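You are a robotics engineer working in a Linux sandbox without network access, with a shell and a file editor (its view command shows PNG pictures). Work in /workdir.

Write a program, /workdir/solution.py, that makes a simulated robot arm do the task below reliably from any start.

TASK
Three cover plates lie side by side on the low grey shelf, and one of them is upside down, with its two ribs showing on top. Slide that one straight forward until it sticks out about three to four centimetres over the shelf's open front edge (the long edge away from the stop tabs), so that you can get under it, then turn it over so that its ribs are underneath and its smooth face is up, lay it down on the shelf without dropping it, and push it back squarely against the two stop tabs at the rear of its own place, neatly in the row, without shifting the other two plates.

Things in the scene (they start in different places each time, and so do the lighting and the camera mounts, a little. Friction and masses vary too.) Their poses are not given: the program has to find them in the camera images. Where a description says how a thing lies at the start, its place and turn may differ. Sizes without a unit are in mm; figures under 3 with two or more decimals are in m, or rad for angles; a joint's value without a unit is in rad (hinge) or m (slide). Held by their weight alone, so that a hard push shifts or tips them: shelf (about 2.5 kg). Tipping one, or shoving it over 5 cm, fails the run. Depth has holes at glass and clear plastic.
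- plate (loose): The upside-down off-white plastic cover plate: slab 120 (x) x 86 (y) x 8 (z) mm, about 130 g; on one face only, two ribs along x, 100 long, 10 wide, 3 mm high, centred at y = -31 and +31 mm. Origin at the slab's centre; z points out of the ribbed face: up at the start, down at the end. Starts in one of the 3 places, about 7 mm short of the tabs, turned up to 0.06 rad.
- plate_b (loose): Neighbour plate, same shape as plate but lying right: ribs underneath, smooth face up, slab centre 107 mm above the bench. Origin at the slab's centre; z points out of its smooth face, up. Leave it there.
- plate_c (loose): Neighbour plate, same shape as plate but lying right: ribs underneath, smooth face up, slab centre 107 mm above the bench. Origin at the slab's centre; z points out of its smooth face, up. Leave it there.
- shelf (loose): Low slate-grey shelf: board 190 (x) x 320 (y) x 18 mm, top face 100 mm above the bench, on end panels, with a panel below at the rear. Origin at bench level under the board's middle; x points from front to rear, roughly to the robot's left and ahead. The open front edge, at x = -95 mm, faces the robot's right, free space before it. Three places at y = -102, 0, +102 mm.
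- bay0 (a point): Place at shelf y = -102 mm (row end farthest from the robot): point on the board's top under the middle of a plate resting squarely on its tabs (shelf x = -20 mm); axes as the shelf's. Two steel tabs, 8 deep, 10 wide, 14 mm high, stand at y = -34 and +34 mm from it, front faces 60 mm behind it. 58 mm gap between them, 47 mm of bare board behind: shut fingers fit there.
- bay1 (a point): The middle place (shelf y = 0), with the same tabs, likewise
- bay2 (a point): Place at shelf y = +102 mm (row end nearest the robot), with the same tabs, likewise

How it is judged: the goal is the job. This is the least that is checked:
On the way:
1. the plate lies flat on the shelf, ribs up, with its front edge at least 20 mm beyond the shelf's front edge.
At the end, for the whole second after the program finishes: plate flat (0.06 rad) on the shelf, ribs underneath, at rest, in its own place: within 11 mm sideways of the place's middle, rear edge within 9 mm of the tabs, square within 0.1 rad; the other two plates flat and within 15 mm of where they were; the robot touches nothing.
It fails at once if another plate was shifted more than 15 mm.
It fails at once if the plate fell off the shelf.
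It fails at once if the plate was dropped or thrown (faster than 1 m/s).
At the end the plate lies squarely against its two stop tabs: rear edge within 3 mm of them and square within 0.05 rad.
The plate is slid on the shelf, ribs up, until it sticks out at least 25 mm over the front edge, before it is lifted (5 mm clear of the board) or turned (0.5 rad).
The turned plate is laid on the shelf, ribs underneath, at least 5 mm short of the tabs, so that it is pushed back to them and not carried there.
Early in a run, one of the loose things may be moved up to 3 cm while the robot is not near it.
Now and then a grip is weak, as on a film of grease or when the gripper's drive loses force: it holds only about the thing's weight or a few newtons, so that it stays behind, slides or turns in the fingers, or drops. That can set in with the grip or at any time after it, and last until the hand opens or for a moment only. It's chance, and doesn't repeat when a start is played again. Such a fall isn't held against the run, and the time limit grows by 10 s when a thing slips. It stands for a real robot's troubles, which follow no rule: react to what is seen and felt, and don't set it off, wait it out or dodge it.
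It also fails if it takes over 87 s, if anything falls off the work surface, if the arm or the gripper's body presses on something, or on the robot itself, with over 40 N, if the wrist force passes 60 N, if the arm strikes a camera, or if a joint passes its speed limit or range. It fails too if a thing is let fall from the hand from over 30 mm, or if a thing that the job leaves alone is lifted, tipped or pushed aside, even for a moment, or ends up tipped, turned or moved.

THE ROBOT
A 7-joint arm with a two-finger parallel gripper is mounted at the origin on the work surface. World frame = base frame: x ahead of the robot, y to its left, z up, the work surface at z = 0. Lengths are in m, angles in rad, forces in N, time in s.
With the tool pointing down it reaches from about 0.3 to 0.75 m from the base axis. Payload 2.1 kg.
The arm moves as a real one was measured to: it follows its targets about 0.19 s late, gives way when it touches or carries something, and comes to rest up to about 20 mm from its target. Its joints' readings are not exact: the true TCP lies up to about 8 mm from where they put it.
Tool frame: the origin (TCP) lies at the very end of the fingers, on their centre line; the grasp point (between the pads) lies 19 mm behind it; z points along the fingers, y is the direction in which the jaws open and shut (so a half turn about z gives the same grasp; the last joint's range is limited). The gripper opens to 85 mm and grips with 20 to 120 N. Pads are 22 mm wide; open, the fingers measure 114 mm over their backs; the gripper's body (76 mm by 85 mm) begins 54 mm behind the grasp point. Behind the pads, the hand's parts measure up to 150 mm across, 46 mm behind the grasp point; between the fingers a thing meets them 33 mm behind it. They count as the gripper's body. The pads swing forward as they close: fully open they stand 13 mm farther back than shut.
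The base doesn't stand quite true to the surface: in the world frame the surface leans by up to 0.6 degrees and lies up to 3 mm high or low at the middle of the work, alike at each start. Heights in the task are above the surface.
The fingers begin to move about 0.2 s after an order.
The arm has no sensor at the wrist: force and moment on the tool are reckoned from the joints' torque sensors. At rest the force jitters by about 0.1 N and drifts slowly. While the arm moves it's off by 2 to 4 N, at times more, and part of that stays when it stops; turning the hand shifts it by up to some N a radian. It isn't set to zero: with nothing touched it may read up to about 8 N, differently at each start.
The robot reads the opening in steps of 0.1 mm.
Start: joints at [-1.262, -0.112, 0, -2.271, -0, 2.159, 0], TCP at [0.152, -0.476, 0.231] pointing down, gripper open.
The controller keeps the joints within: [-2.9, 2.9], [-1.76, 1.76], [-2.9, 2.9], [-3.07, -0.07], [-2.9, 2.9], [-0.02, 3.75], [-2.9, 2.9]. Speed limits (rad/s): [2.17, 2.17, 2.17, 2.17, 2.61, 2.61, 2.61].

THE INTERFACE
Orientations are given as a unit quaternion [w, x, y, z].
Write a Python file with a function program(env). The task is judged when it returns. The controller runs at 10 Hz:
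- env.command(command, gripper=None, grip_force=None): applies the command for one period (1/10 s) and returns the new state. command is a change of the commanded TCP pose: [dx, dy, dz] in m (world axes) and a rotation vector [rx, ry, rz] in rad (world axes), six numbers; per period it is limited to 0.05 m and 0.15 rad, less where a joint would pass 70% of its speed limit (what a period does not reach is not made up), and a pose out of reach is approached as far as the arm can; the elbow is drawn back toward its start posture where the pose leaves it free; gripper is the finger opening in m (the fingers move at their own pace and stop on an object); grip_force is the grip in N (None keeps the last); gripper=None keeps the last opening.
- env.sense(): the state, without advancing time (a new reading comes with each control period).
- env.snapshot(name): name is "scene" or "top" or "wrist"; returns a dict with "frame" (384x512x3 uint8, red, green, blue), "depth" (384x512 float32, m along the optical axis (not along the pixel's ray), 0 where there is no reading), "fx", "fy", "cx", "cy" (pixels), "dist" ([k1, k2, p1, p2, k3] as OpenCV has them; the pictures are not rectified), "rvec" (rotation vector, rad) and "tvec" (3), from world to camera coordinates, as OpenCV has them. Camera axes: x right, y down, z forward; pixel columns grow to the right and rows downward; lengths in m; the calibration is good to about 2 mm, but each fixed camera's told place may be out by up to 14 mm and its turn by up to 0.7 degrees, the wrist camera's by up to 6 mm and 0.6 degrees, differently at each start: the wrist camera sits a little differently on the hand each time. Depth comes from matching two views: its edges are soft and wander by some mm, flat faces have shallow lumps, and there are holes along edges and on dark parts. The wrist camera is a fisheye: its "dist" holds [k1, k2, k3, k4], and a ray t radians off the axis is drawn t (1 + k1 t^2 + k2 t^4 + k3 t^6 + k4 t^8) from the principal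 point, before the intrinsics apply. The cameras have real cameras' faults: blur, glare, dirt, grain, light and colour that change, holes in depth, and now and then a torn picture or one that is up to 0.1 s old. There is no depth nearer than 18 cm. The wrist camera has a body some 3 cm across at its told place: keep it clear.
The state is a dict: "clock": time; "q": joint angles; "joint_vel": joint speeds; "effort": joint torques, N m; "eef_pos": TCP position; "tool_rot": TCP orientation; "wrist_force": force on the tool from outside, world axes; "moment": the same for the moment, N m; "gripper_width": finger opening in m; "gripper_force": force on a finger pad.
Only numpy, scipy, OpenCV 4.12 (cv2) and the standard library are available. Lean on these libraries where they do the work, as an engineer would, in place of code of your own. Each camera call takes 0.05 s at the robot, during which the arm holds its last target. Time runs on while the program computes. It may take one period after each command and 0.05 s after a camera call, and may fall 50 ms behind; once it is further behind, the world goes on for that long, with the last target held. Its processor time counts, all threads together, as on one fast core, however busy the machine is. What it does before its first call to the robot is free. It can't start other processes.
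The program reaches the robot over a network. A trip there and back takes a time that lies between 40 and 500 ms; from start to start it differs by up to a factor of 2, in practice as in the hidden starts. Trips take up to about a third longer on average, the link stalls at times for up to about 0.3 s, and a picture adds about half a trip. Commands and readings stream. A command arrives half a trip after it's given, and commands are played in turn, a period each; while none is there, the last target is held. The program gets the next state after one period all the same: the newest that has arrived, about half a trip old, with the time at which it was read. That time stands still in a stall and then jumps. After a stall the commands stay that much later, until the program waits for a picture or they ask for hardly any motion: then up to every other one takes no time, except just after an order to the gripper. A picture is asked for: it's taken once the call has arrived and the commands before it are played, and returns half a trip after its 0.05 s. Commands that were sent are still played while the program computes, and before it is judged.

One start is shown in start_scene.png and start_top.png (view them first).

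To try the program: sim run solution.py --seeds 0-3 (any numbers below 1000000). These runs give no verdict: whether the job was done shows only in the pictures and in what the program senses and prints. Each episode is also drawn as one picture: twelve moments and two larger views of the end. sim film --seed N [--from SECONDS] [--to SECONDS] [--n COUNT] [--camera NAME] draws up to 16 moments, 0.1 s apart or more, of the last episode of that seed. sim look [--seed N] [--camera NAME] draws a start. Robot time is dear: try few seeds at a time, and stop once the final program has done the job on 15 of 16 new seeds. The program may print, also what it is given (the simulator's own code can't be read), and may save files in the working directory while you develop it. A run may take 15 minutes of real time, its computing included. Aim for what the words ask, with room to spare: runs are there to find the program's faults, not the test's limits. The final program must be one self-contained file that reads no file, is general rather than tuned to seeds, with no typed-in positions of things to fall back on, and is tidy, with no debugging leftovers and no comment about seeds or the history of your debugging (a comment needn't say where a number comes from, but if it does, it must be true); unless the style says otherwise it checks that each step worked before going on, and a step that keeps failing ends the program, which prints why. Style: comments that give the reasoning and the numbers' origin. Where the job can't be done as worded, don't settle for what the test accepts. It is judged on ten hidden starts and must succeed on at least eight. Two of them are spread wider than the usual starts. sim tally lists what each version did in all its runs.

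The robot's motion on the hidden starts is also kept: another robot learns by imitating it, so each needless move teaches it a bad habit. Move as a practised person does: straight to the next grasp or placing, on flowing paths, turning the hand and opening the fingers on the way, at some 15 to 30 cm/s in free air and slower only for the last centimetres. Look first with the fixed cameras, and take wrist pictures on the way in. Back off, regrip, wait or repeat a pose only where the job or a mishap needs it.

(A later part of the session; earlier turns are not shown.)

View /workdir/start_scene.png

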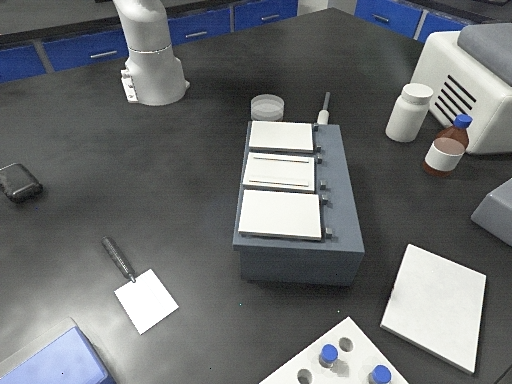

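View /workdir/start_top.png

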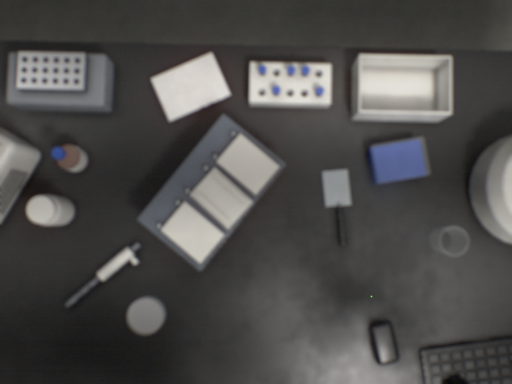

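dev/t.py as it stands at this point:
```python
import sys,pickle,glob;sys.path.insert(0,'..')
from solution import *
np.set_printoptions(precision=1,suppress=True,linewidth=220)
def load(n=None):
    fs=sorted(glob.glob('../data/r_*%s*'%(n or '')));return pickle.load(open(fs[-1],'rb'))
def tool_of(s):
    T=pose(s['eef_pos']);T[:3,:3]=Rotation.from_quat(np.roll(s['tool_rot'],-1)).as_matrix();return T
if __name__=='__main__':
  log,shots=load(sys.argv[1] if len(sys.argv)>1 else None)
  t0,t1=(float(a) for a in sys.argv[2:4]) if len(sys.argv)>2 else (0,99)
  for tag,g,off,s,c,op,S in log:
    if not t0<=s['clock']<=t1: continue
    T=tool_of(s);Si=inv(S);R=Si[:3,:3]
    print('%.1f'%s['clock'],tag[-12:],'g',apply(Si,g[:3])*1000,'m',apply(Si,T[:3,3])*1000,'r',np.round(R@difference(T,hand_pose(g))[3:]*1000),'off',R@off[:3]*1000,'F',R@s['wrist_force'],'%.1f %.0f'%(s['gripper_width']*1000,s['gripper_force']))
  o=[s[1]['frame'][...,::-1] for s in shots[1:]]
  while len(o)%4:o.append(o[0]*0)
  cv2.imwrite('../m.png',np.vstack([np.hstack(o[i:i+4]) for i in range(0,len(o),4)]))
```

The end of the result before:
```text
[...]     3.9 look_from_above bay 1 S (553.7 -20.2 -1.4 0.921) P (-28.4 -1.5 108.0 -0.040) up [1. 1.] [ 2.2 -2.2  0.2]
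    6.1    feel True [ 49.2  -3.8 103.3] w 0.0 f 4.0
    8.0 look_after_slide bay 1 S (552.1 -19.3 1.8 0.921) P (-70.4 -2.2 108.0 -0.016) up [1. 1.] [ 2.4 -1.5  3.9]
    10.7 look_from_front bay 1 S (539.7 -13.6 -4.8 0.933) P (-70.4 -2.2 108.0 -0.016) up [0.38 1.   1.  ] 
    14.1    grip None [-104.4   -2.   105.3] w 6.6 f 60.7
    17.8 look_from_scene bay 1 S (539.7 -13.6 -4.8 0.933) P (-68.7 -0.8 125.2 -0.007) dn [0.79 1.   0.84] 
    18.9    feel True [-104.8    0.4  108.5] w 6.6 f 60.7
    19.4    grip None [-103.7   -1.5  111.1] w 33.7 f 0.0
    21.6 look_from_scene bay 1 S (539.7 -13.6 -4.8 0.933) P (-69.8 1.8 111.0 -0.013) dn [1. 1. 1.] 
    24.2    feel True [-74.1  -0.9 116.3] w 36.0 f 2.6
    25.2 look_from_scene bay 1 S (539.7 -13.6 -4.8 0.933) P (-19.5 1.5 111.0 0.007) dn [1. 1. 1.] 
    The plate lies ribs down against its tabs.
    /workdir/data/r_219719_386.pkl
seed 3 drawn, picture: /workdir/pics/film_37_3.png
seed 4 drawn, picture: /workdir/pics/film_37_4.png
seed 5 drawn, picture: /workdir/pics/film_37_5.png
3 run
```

```bash
cd /workdir/dev; python3 t.py 719_386 3 26 | tr -s ' ' | awk 'NR%2'; python3 rp.py 719_50 719_603
```

View /workdir/m.png

```text
3.0 slide_out g [-74.7 25.3 193.7] m [-130.4 31.8 201.2] r [-12. -6. -63.] off [-0. -1. 1.9] F [-3.7 -0.8 -0.3] 0.0 0
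3.2 slide_out g [-30.3 23.9 190.8] m [-81. 30.1 197.9] r [-14. 8. -49.] off [-0. -0.7 2.1] F [-3.7 -1.6 -0.1] 0.0 0
3.4 slide_out g [-18.3 23.5 190. ] m [-35.9 28.6 193.9] r [-14. 7. -14.] off [ 0.2 -0.4 2.3] F [-3.1 -0.3 -1.2] 0.0 0
3.6 e_out.settle g [-18.2 23.5 190. ] m [-16.4 27.2 190. ] r [-6. -2. 3.] off [0.3 0.4 2.6] F [-3.2 -0.2 -1.2] 0.0 0
4.1 ide_out.feel g [-17.9 27.6 191.6] m [-18.5 27.2 191.8] r [-3. -4. -5.] off [1.2 0.7 2.4] F [-3.8 -0.4 -0.5] 0.0 0
4.3 ide_out.feel g [ -7.4 22.9 183.6] m [-17.9 26.6 191.6] r [-4. -3. -2.] off [1.2 0.5 2.4] F [-4.7 -0.3 -0.6] 0.0 0
4.5 ide_out.feel g [ 12.7 13.9 168.3] m [ -9.2 23.5 185.8] r [-5. 4. 3.] off [1.2 0.3 2.4] F [-4.1 -0.5 1.2] 0.0 0
4.7 ide_out.feel g [ 33.4 4.7 152.5] m [ 8.6 16.9 172.4] r [-5. 5. 4.] off [1.6 0.2 2.3] F [-3.6 -1.2 1.1] 0.0 0
4.9 ide_out.feel g [ 47.3 -1.5 137.9] m [ 28.4 8.4 155.5] r [-0. 3. 4.] off [1.3 0.5 2.6] F [-3.5 -0.5 -0.2] 0.0 0
5.1 ide_out.feel g [ 50.1 -2.7 125.3] m [ 42.8 1.5 139. ] r [4. 1. 3.] off [1. 0.9 2.6] F [-1.7 -0.4 0.7] 0.0 0
5.3 ide_out.feel g [ 50.1 -2.7 114.7] m [ 47.7 -1.8 124.2] r [ 7. -0. 1.] off [0.8 1.1 2.5] F [-2.2 -1. 1. ] 0.0 0
5.5 ide_out.feel g [ 50.1 -2.7 108.5] m [ 48. -3.1 114.9] r [7. 1. 0.] off [0.3 1.1 2.5] F [-2.8 -2.1 0.2] 0.0 0
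5.7 ide_out.feel g [ 50.1 -2.7 104.4] m [ 48.7 -3.8 108.9] r [4. 1. 1.] off [-0.1 0.9 2.5] F [-3.1 -2.7 0.3] 0.0 0
5.9 ide_out.feel g [ 50.1 -2.7 100.4] m [ 49.1 -3.8 105. ] r [1. 2. 2.] off [-0.3 0.6 2.5] F [-3.1 -2.1 0.6] 0.0 0
6.1 ide_out.feel g [50.1 -2.7 96.4] m [ 49.2 -3.8 103.3] r [-2. 4. 3.] off [-0.5 0.3 2.5] F [-4.2 0.2 8.3] 0.0 4
6.3 slide_out g [ 50.1 -4.6 100.1] m [ 49.4 -5.6 100. ] r [-2. 5. -0.] off [-0.7 0.1 3.1] F [-4.9 0.4 9. ] 0.0 4
6.5 slide_out g [ 48.4 -4.6 101.2] m [ 49.4 -5.6 100.2] r [-1. 3. -5.] off [-0.9 -0.2 4.3] F [-2.3 -2. 1. ] 0.0 0
6.7 slide_out g [ 42.4 -4.6 102.7] m [ 49.1 -5.5 100.3] r [ 0. 2. -8.] off [-0.8 -0.4 4.1] F [-1.8 -2.4 0.6] -0.0 0
6.9 slide_out g [ 31.6 -4.6 103. ] m [ 44.3 -5.5 100.3] r [ 2. 1. -7.] off [-0.8 -0.6 3.8] F [-0.9 -1.9 -0.6] -0.0 0
7.1 slide_out g [ 19.6 -4.6 103. ] m [ 33.5 -6.7 100.4] r [ 2. -2. -6.] off [-1.1 -0.9 3.3] F [-1.3 -1.3 -1.1] -0.0 0
7.3 slide_out g [ 7.7 -4.6 103. ] m [ 20.2 -7.2 100.8] r [ 2. -1. -5.] off [-1. -1.5 2.7] F [-2.7 -0.9 -1. ] -0.0 0
7.5 slide_out g [ -0.6 -4.6 103. ] m [ 10.5 -6. 101.5] r [ 1. 0. -3.] off [-1.3 -2. 2.4] F [-1.7 -1.1 -1.1] -0.0 0
7.7 e_out.settle g [ -2.5 -4.6 103. ] m [ 2.1 -4.8 102.5] r [ 0. 1. -2.] off [-1.1 -2. 2.2] F [-2.3 -0.8 -1.5] -0.0 0
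8.1 grasp g [ -2.5 -4.6 103. ] m [ -1.6 -3.2 103.1] r [-1. 1. -1.] off [-1. -1.9 2.2] F [-2.7 -0.9 -1.6] -0.0 0
8.3 grasp g [ -1.3 -4.6 108.7] m [ -1.7 -3.3 103.2] r [-1. 2. -0.] off [-0.7 -1.4 2.3] F [-2.3 -0.6 -1.2] -0.0 0
8.5 grasp g [ -7. -4.6 130.5] m [ -0.9 -4.5 107.4] r [-2. 26. -2.] off [-0.6 -1.2 2.3] F [-2.3 -0.7 -2.2] 0.0 0
8.7 grasp g [-35.4 -4.5 153.1] m [ -3.3 -7. 127.2] r [ 3. 94. -2.] off [-0.3 -1.4 2.2] F [-1.2 -1. -1.2] 0.0 0
8.9 grasp g [-60. -4.2 159.9] m [-26.2 -8.8 152.1] r [ 16. 120. 1.] off [ 0.4 -1.7 2.2] F [-3. -1. -0.4] 27.0 0
9.1 grasp g [-78.8 -3.9 160. ] m [-57.8 -9.2 163. ] r [ 18. 124. -0.] off [ 0.8 -2.1 2.5] F [-2.9 -0.9 0.4] 36.0 0
9.3 grasp g [-97.4 -3.5 160. ] m [-77.6 -6.2 161.9] r [ 13. 144. -0.] off [ 0.8 -2.4 2.8] F [-4.1 -0.8 0.9] 36.0 0
9.5 grasp g [-116.1 -3.2 160. ] m [-101.8 -4.8 156.5] r [ -2. 141. -7.] off [ 0.7 -2.5 2.9] F [-5.9 -1. -1.2] 36.0 0
9.7 grasp g [-134.8 -2.8 160. ] m [-116.4 -0.2 157.7] r [ 7. 186. -2.] off [ 0.3 -2.5 2.6] F [-4.7 -1.3 -1.6] 36.0 0
9.9 grasp g [-152.9 -2.5 160. ] m [-133.2 4.4 162.7] r [ 8. 172. 2.] off [ 0.1 -2.1 2.6] F [-5.9 -1.3 -1.7] 36.0 0
10.1 grasp g [-163.7 -2.3 160. ] m [-149.7 7.7 160.1] r [ 10. 122. 3.] off [ 0.1 -1.4 2.8] F [-6.3 -1. -3.8] 36.0 0
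10.3 grasp.settle g [-165.4 -2.2 160. ] m [-164.5 2.7 158.8] r [ 5. 33. 0.] off [-0.1 -0.3 2.7] F [-7.2 -1.4 -4.1] 36.0 0
10.8 grasp g [-162.6 -13.7 166.6] m [-162.4 -13.8 165.2] r [-3. -0. 6.] off [-1.2 0.5 2.2] F [-8. -0.7 -3.4] 36.0 0
11.0 grasp g [-161.6 -13. 163. ] m [-161.9 -13.9 165.5] r [-3. 28. 7.] off [-1.1 0.5 1.7] F [-8.1 -0.3 -3.6] 36.0 0
11.2 grasp g [-158. -10.2 149.1] m [-159.3 -13.7 166.5] r [ -5. 107. 3.] off [-0.9 0.3 1.9] F [-8.1 -1.1 -3.4] 36.0 0
11.4 grasp g [-153.5 -6.6 131.6] m [-154.9 -7.4 156.3] r [ -3. 143. 4.] off [-0.5 0.3 2.8] F [-7.8 -0.5 -3.4] 36.0 0
11.6 grasp g [-148.7 -3.2 114.6] m [-151.7 -1.7 136.8] r [ 2. 154. 7.] off [-0.2 0.6 3.3] F [-8.1 -0.4 -4.4] 36.0 0
11.8 grasp g [-140.7 -1.3 105.1] m [-147.2 1.9 114.9] r [ 5. 99. 9.] off [-0.1 1.1 3.4] F [-10.6 0.6 -5.4] 36.0 0
12.0 grasp g [-129.2 -1.3 104. ] m [-140.5 2. 99.9] r [ 7. 29. 4.] off [0.1 1.7 2.7] F [-9.6 0.5 -6.2] 36.0 0
12.2 grasp g [-117.2 -1.5 104. ] m [-129.6 -0.6 99.5] r [ 4. -6. 2.] off [-0.3 2.3 1. ] F [-9.7 -0.4 -7.3] 36.0 0
12.4 grasp g [-107.4 -1.6 104. ] m [-116.6 -4.4 101.8] r [ -3. -11. -0.] off [-0.7 2. 0.2] F [-9.9 -0.5 -7.3] 36.0 0
12.6 grasp g [-104.3 -1.7 104. ] m [-106.2 -4.7 104.8] r [-10. -8. 2.] off [-0.4 1.1 0.1] F [-10. -0.2 -6.8] 36.0 0
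12.8 grasp.settle g [-104.2 -1.7 104. ] m [-102.4 -4. 106.6] r [-12. -4. 1.] off [0.3 0.4 0.7] F [-10.3 -0.1 -6.3] 36.0 0
13.0 grasp.settle g [-104.2 -1.7 104. ] m [-103.7 -3.1 106.3] r [-9. -1. -4.] off [ 0.8 -0.1 1.4] F [-9.6 -0.3 -6.1] 36.0 0
13.2 grasp.settle g [-104.2 -1.7 104. ] m [-105.4 -2.5 105.8] r [-6. 1. -5.] off [ 0.6 -0.2 1.8] F [-9.5 -0.6 -6.6] 36.0 0
13.4 grasp.settle g [-104.2 -1.7 104. ] m [-105.5 -2.3 105.4] r [-4. 3. -3.] off [ 0.1 -0.3 2.2] F [-9.4 -0.8 -6.6] 36.0 0
13.6 grasp.grip g [-104.2 -1.7 104. ] m [-104.9 -1.9 105. ] r [-3. 3. -2.] off [-0.1 -0.4 2.3] F [-9.8 -0.7 -6.8] 36.0 0
13.8 grasp.grip g [-104.2 -1.7 104. ] m [-104.4 -1.7 104.6] r [-3. 2. -1.] off [-0.1 -0.4 2.3] F [-9.9 -0.8 -6.9] 25.2 0
14.0 grasp.grip g [-104.2 -1.7 104. ] m [-104.4 -1.9 105.4] r [-4. -0. -1.] off [-0.1 -0.4 2.3] F [-9.6 -0.5 -6.4] 6.6 61
14.2 turn g [-104.2 -1.7 104. ] m [-104.4 -2. 105.3] r [-1. 1. -1.] off [-0.1 -0.4 2.3] F [-9.8 -0.4 -6.4] 6.6 61
14.4 turn g [-104.2 -1.7 106.5] m [-104.4 -2.1 105.3] r [-2. 0. -0.] off [-0.2 -0.5 2.8] F [-9.6 -0.3 -6.5] 6.6 61
14.6 turn g [-104.2 -1.7 116.4] m [-104.4 -2.2 105.5] r [-19. 2. -1.] off [-0.2 -0.7 2.8] F [-9.8 -0.4 -8.3] 6.6 61
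14.8 turn g [-104.2 -1.6 131.4] m [-104.3 -2.5 110.9] r [-127. 2. -5.] off [-0.2 -0.8 2.4] F [-10.3 -0.3 -8.8] 6.6 61
15.0 turn g [-104.2 -1.5 144.4] m [-104.7 -3.7 123.5] r [-248. 6. -5.] off [-0.2 -1.1 1.4] F [-9.8 0.4 -7.4] 6.6 61
15.2 turn g [-104.2 -1.3 152.2] m [-105.2 -3.6 139.4] r [-263. 12. 1.] off [-0.4 -1.6 0.5] F [-9.5 0.8 -7.3] 6.6 61
15.4 turn g [-104.2 -1.2 157.7] m [-105.2 -2.5 149.3] r [-279. 16. 4.] off [-0.7 -2.1 -0. ] F [-8.8 -1.1 -7.9] 6.6 61
15.6 turn g [-104.2 -1.1 161.3] m [-105. -0.7 154.2] r [-297. 20. 6.] off [-0.9 -2.1 -0.2] F [-8.6 -1.9 -7. ] 6.6 61
15.8 turn g [-104.2 -0.9 163.2] m [-104.7 0.5 157. ] r [-318. 19. 6.] off [-1.1 -1.7 -0.8] F [-9.1 -2.6 -6.1] 6.6 61
16.0 turn g [-104.2 -0.8 163.5] m [-104.4 0.7 159.8] r [-310. 14. 6.] off [-1.1 -1.2 -1.6] F [-9.5 -2.6 -5.4] 6.6 61
16.2 turn g [-104.2 -0.7 162.2] m [-104.1 0.9 160.9] r [-308. 11. 5.] off [-1.1 -0.8 -2.2] F [-9.6 -4.2 -6.4] 6.6 61
16.4 turn g [-104.2 -0.5 159.3] m [-103.9 1.1 161.6] r [-304. 8. 4.] off [-1.1 -0.4 -2.6] F [-9.4 -5.3 -6.8] 6.6 61
16.6 turn g [-104.2 -0.4 154.6] m [-103.7 0.8 160.5] r [-304. 5. 2.] off [-1. -0. -2.4] F [-8.2 -6. -5.6] 6.6 61
16.8 turn g [-104.2 -0.3 147.9] m [-103.9 0.3 157.1] r [-298. 2. -1.] off [-0.8 0.2 -1.9] F [-10.1 -6.1 -4.2] 6.6 61
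17.0 turn g [-104.2 -0.1 137.2] m [-104.1 -0. 151. ] r [-293. -2. -4.] off [-0.8 0.3 -1.4] F [-9.5 -6.3 -4.9] 6.6 61
17.2 turn g [-104.2 -0. 124.7] m [-104.2 0.5 141.6] r [-227. -6. -3.] off [-0.8 0.3 -0.7] F [-8.4 -6.3 -6.1] 6.6 61
17.4 turn.settle g [-104.2 -0. 121. ] m [-104.3 0.8 129.5] r [-84. -8. -1.] off [-0.8 0.5 0. ] F [-8.8 -6.1 -7.6] 6.6 61
17.6 turn.settle g [-104.2 -0. 121. ] m [-103.8 0.5 121.2] r [ 0. -11. -0.] off [-0.8 0.7 0.3] F [-9. -6.4 -8.8] 6.6 61
18.1 ay_down.feel g [-104.2 0. 120.5] m [-103.8 -0.3 119.7] r [ 17. -12. -2.] off [-0.7 0.7 -0.2] F [-8.9 -6.4 -8.9] 6.6 61
18.3 ay_down.feel g [-104.2 0.3 116. ] m [-103.2 -0.3 117.5] r [15. -3. -4.] off [-0.6 0.6 -0.7] F [-9.2 -6.3 -8.3] 6.6 61
18.5 ay_down.feel g [-104.2 0.5 110.4] m [-103.3 1.7 114.7] r [13. 7. 3.] off [-0.2 0.7 -0.7] F [-9.1 -6.5 -8.1] 6.6 61
18.7 ay_down.feel g [-104.2 0.6 106.3] m [-104.7 0.9 110.4] r [13. 6. 4.] off [-0.1 1. -0.7] F [-8.8 -6. -7.7] 6.6 61
18.9 ay_down.feel g [-104.2 0.6 102.4] m [-104.8 0.4 108.5] r [ 9. -2. 3.] off [-0.5 1. -0.7] F [-9.3 -5.8 -4.8] 6.6 61
19.1 ay_down.grip g [-104.2 0.6 108.5] m [-104.5 -0. 108.2] r [ 3. -11. 3.] off [-0.5 1. -0.7] F [-9.9 -5.8 -4.4] 6.6 61
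19.3 ay_down.grip g [-104.2 0.6 108.5] m [-103.9 -1.2 109.9] r [ 0. -14. -1.] off [-0.5 1. -0.7] F [-9.3 -6.1 -6.4] 19.9 0
19.5 back_off g [-104.2 0.6 108.5] m [-103.8 -1.6 111.8] r [ -2. -17. -3.] off [-0.5 1. -0.7] F [-9.1 -6.8 -7. ] 36.0 0
19.7 back_off g [-110. 0.5 108.5] m [-104.2 -0.9 112. ] r [ -3. -16. -1.] off [-0.4 0.2 0.6] F [-8.5 -7.4 -6.5] 36.0 0
19.9 back_off g [-130.7 0.3 108.6] m [-110. 1.2 110.4] r [ 9. -10. 4.] off [-0.3 0.1 1.3] F [-7.8 -7.6 -6.1] 36.0 0
20.1 back_off g [-144.3 0.2 109.2] m [-126.8 0.9 108.9] r [125. 2. 5.] off [0.1 0.5 1.4] F [-8.1 -6.5 -6.9] 36.0 0
20.3 back_off g [-146. 0.2 110.3] m [-145.7 -2.4 109.6] r [244. 7. -5.] off [-0.3 0.2 1.4] F [-9.2 -6.1 -5.9] 36.0 0
20.5 back_off g [-146.6 0.1 111.5] m [-148.7 -2.1 110.2] r [276. 5. -5.] off [-2. -0.6 1.4] F [-8.5 -7.1 -5.9] 36.0 0
20.7 back_off g [-147.3 0.1 112.7] m [-145.9 -0.2 112.5] r [281. 1. 1.] off [-2.3 -1. 1.6] F [-10.4 -7.3 -4.8] 36.0 0
20.9 back_off g [-147.9 0.1 113.9] m [-145. 1.1 114.1] r [293. 1. 3.] off [-1.6 -0.7 2. ] F [-9.9 -6.2 -4.2] 36.0 0
21.1 back_off g [-148.5 0. 115.1] m [-146.3 1.2 115. ] r [288. 2. 2.] off [-1. -0.3 2.4] F [-8.8 -6. -3.7] 36.0 0
21.3 back_off g [-148.9 0. 115.9] m [-148.1 0.1 115.5] r [198. 1. -1.] off [-0.9 -0.2 2.5] F [-8.2 -5.4 -3.4] 36.0 0
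22.0 sh_home.feel g [-149. -0. 116.] m [-148.8 -0.6 116.5] r [ 6. -1. -2.] off [-1. -0.4 2.6] F [-7.9 -4.2 -3.4] 36.0 0
22.2 sh_home.feel g [-146.5 0. 116. ] m [-148.4 -0.7 116.9] r [ 5. -2. -2.] off [-0.9 -0.6 2.8] F [-8.2 -4.3 -3.9] 36.0 0
22.4 sh_home.feel g [-137. -0. 116.] m [-145.1 -0.9 116.5] r [2. 3. 2.] off [-0.8 -0.8 3.1] F [-9. -4.9 -3.1] 36.0 0
22.6 sh_home.feel g [-125. -0. 116.] m [-136.8 0.3 116.7] r [1. 5. 3.] off [-1. -0.9 3.1] F [-10. -3.8 -3.1] 36.0 0
22.8 sh_home.feel g [-113. -0. 116.] m [-125.7 0.8 117. ] r [ 1. -1. -1.] off [-1. -0.7 3.4] F [-9.4 -3.2 -2.7] 36.0 0
23.0 sh_home.feel g [-101. -0. 116.] m [-113.3 0.5 116.8] r [ 1. -4. -2.] off [-1. -0.5 3.6] F [-10. -3.5 -3.2] 36.0 0
23.2 sh_home.feel g [-89.6 -0. 116. ] m [-102.1 0.2 116.8] r [ 1. -3. -1.] off [-1.3 -0.4 3.7] F [-10.9 -3.9 -3.5] 36.0 0
23.4 sh_home.feel g [-81.9 -0. 116. ] m [-91.4 0.2 116.8] r [ 0. -1. 0.] off [-1.3 -0.4 3.9] F [-10.8 -3.4 -2.2] 36.0 0
23.6 sh_home.feel g [-77.7 -0. 116. ] m [-84. 0.3 116.8] r [ 0. -1. 1.] off [-1.3 -0.3 4.1] F [-10.9 -3.4 -2.6] 36.0 0
23.8 sh_home.feel g [-73.7 0. 116. ] m [-78.6 0.2 116.8] r [-0. -1. 1.] off [-1.3 -0.3 4.3] F [-11.5 -3.9 -2.6] 36.0 0
24.0 sh_home.feel g [-69.7 -0. 116. ] m [-75.7 -0.1 116.4] r [-0. 0. 1.] off [-1.3 -0.3 4.5] F [-11.5 -3.9 -3. ] 36.0 0
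24.2 sh_home.feel g [-65.7 -0. 116. ] m [-74.1 -0.9 116.3] r [-0. 0. -2.] off [-1.3 -0.3 4.5] F [-16.7 -2.4 -1.6] 36.0 3
24.4 push_home g [-75.3 -0. 116. ] m [-74. -1. 116.4] r [-0. -0. -3.] off [-2.2 -0.6 4.6] F [-19.4 -1.2 -1.7] 36.1 4
24.6 push_home g [-89.3 -0. 116. ] m [-74.8 -1.1 115.9] r [ 1. 0. -5.] off [-3.5 -0.8 4.7] F [-10.8 -3.4 -3.3] 36.0 0
24.8 push_home g [-111.6 -0. 116. ] m [-82.4 0.7 113.5] r [ 1. 1. -2.] off [-3.1 -1. 4.4] F [-8.4 -3.8 -4. ] 36.0 0
25.0 push_home g [-119.7 -0. 116. ] m [-102.1 -0.2 112.5] r [-8. 3. -0.] off [-2.5 -0.7 3.8] F [-9. -4. -4.2] 36.0 0
719_50 2 first_look ok 0.25 (588.1 66.1 -6.0 1.103) [-0. -7.] (-26.5 105.0 108.0 -0.037) [100.  100.   78.6] [0. 0. 0.]
719_50 3 look_from_above ok 0.03 (580.0 64.2 2.0 1.101) [-16.   6.] (-26.7 105.0 108.0 -0.036) [71.8] [ 1.3  3.2 -0.6]
719_50 4 look_after_slide again 0.02 (581.8 66.6 0.3 1.101) [ 0. -2.] (-26.7 105.0 108.0 -0.036) [54.5] [ 1.3  3.2 -0.4]
719_50 5 look_after_slide again 0.02 (581.5 66.4 0.2 1.099) [ 0. -2.] (-26.7 105.0 108.0 -0.036) [51.5] [ 1.3  3.2 -0.4]
719_50 6 look_after_slide again 0.02 (581.9 66.9 0.2 1.102) [ 0. -2.] (-26.7 105.0 108.0 -0.036) [51.5] [ 1.3  3.2 -0.4]
719_603 2 first_look ok 0.10 (573.0 -20.3 7.0 1.072) [ 0. 10.] (-25.9 104.5 108.0 -0.039) [100. 100. 100.] [0. 0. 0.]
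719_603 3 look_from_above ok 0.03 (588.1 -27.3 -2.9 1.085) [-18.   4.] (-26.0 104.4 108.0 -0.040) [100.] [ 0.6 -0.3  0. ]
719_603 4 look_after_slide ok 0.02 (584.4 -23.2 2.4 1.084) [-0. -0.] (-70.8 102.2 108.0 -0.023) [96.9] [0.9 0.9 6.1]
719_603 5 look_from_front ok 0.04 (570.4 -23.7 -7.0 1.088) [-21.  15.] (-70.8 102.2 108.0 -0.023) [  0.   41.7 100. ] [0.9 0.9 6.1]
719_603 6 look_from_scene ok 0.05 (572.6 -20.4 7.4 1.071) [ 0. 13.] (-70.6 104.4 123.5 -0.008) [ 92.9 100.  100. ] [0.9 0.9 6.1]
719_603 7 look_from_scene ok 0.05 (572.4 -20.5 7.4 1.070) [-2. 15.] (-72.1 102.7 111.0 0.000) [100. 100. 100.] [0.9 0.9 6.1]
719_603 9 look_from_scene ok 0.05 (572.6 -19.7 7.8 1.069) [-1. 18.] (-19.8 103.4 111.0 -0.008) [100. 100. 100.] [0.9 0.9 6.1]
```

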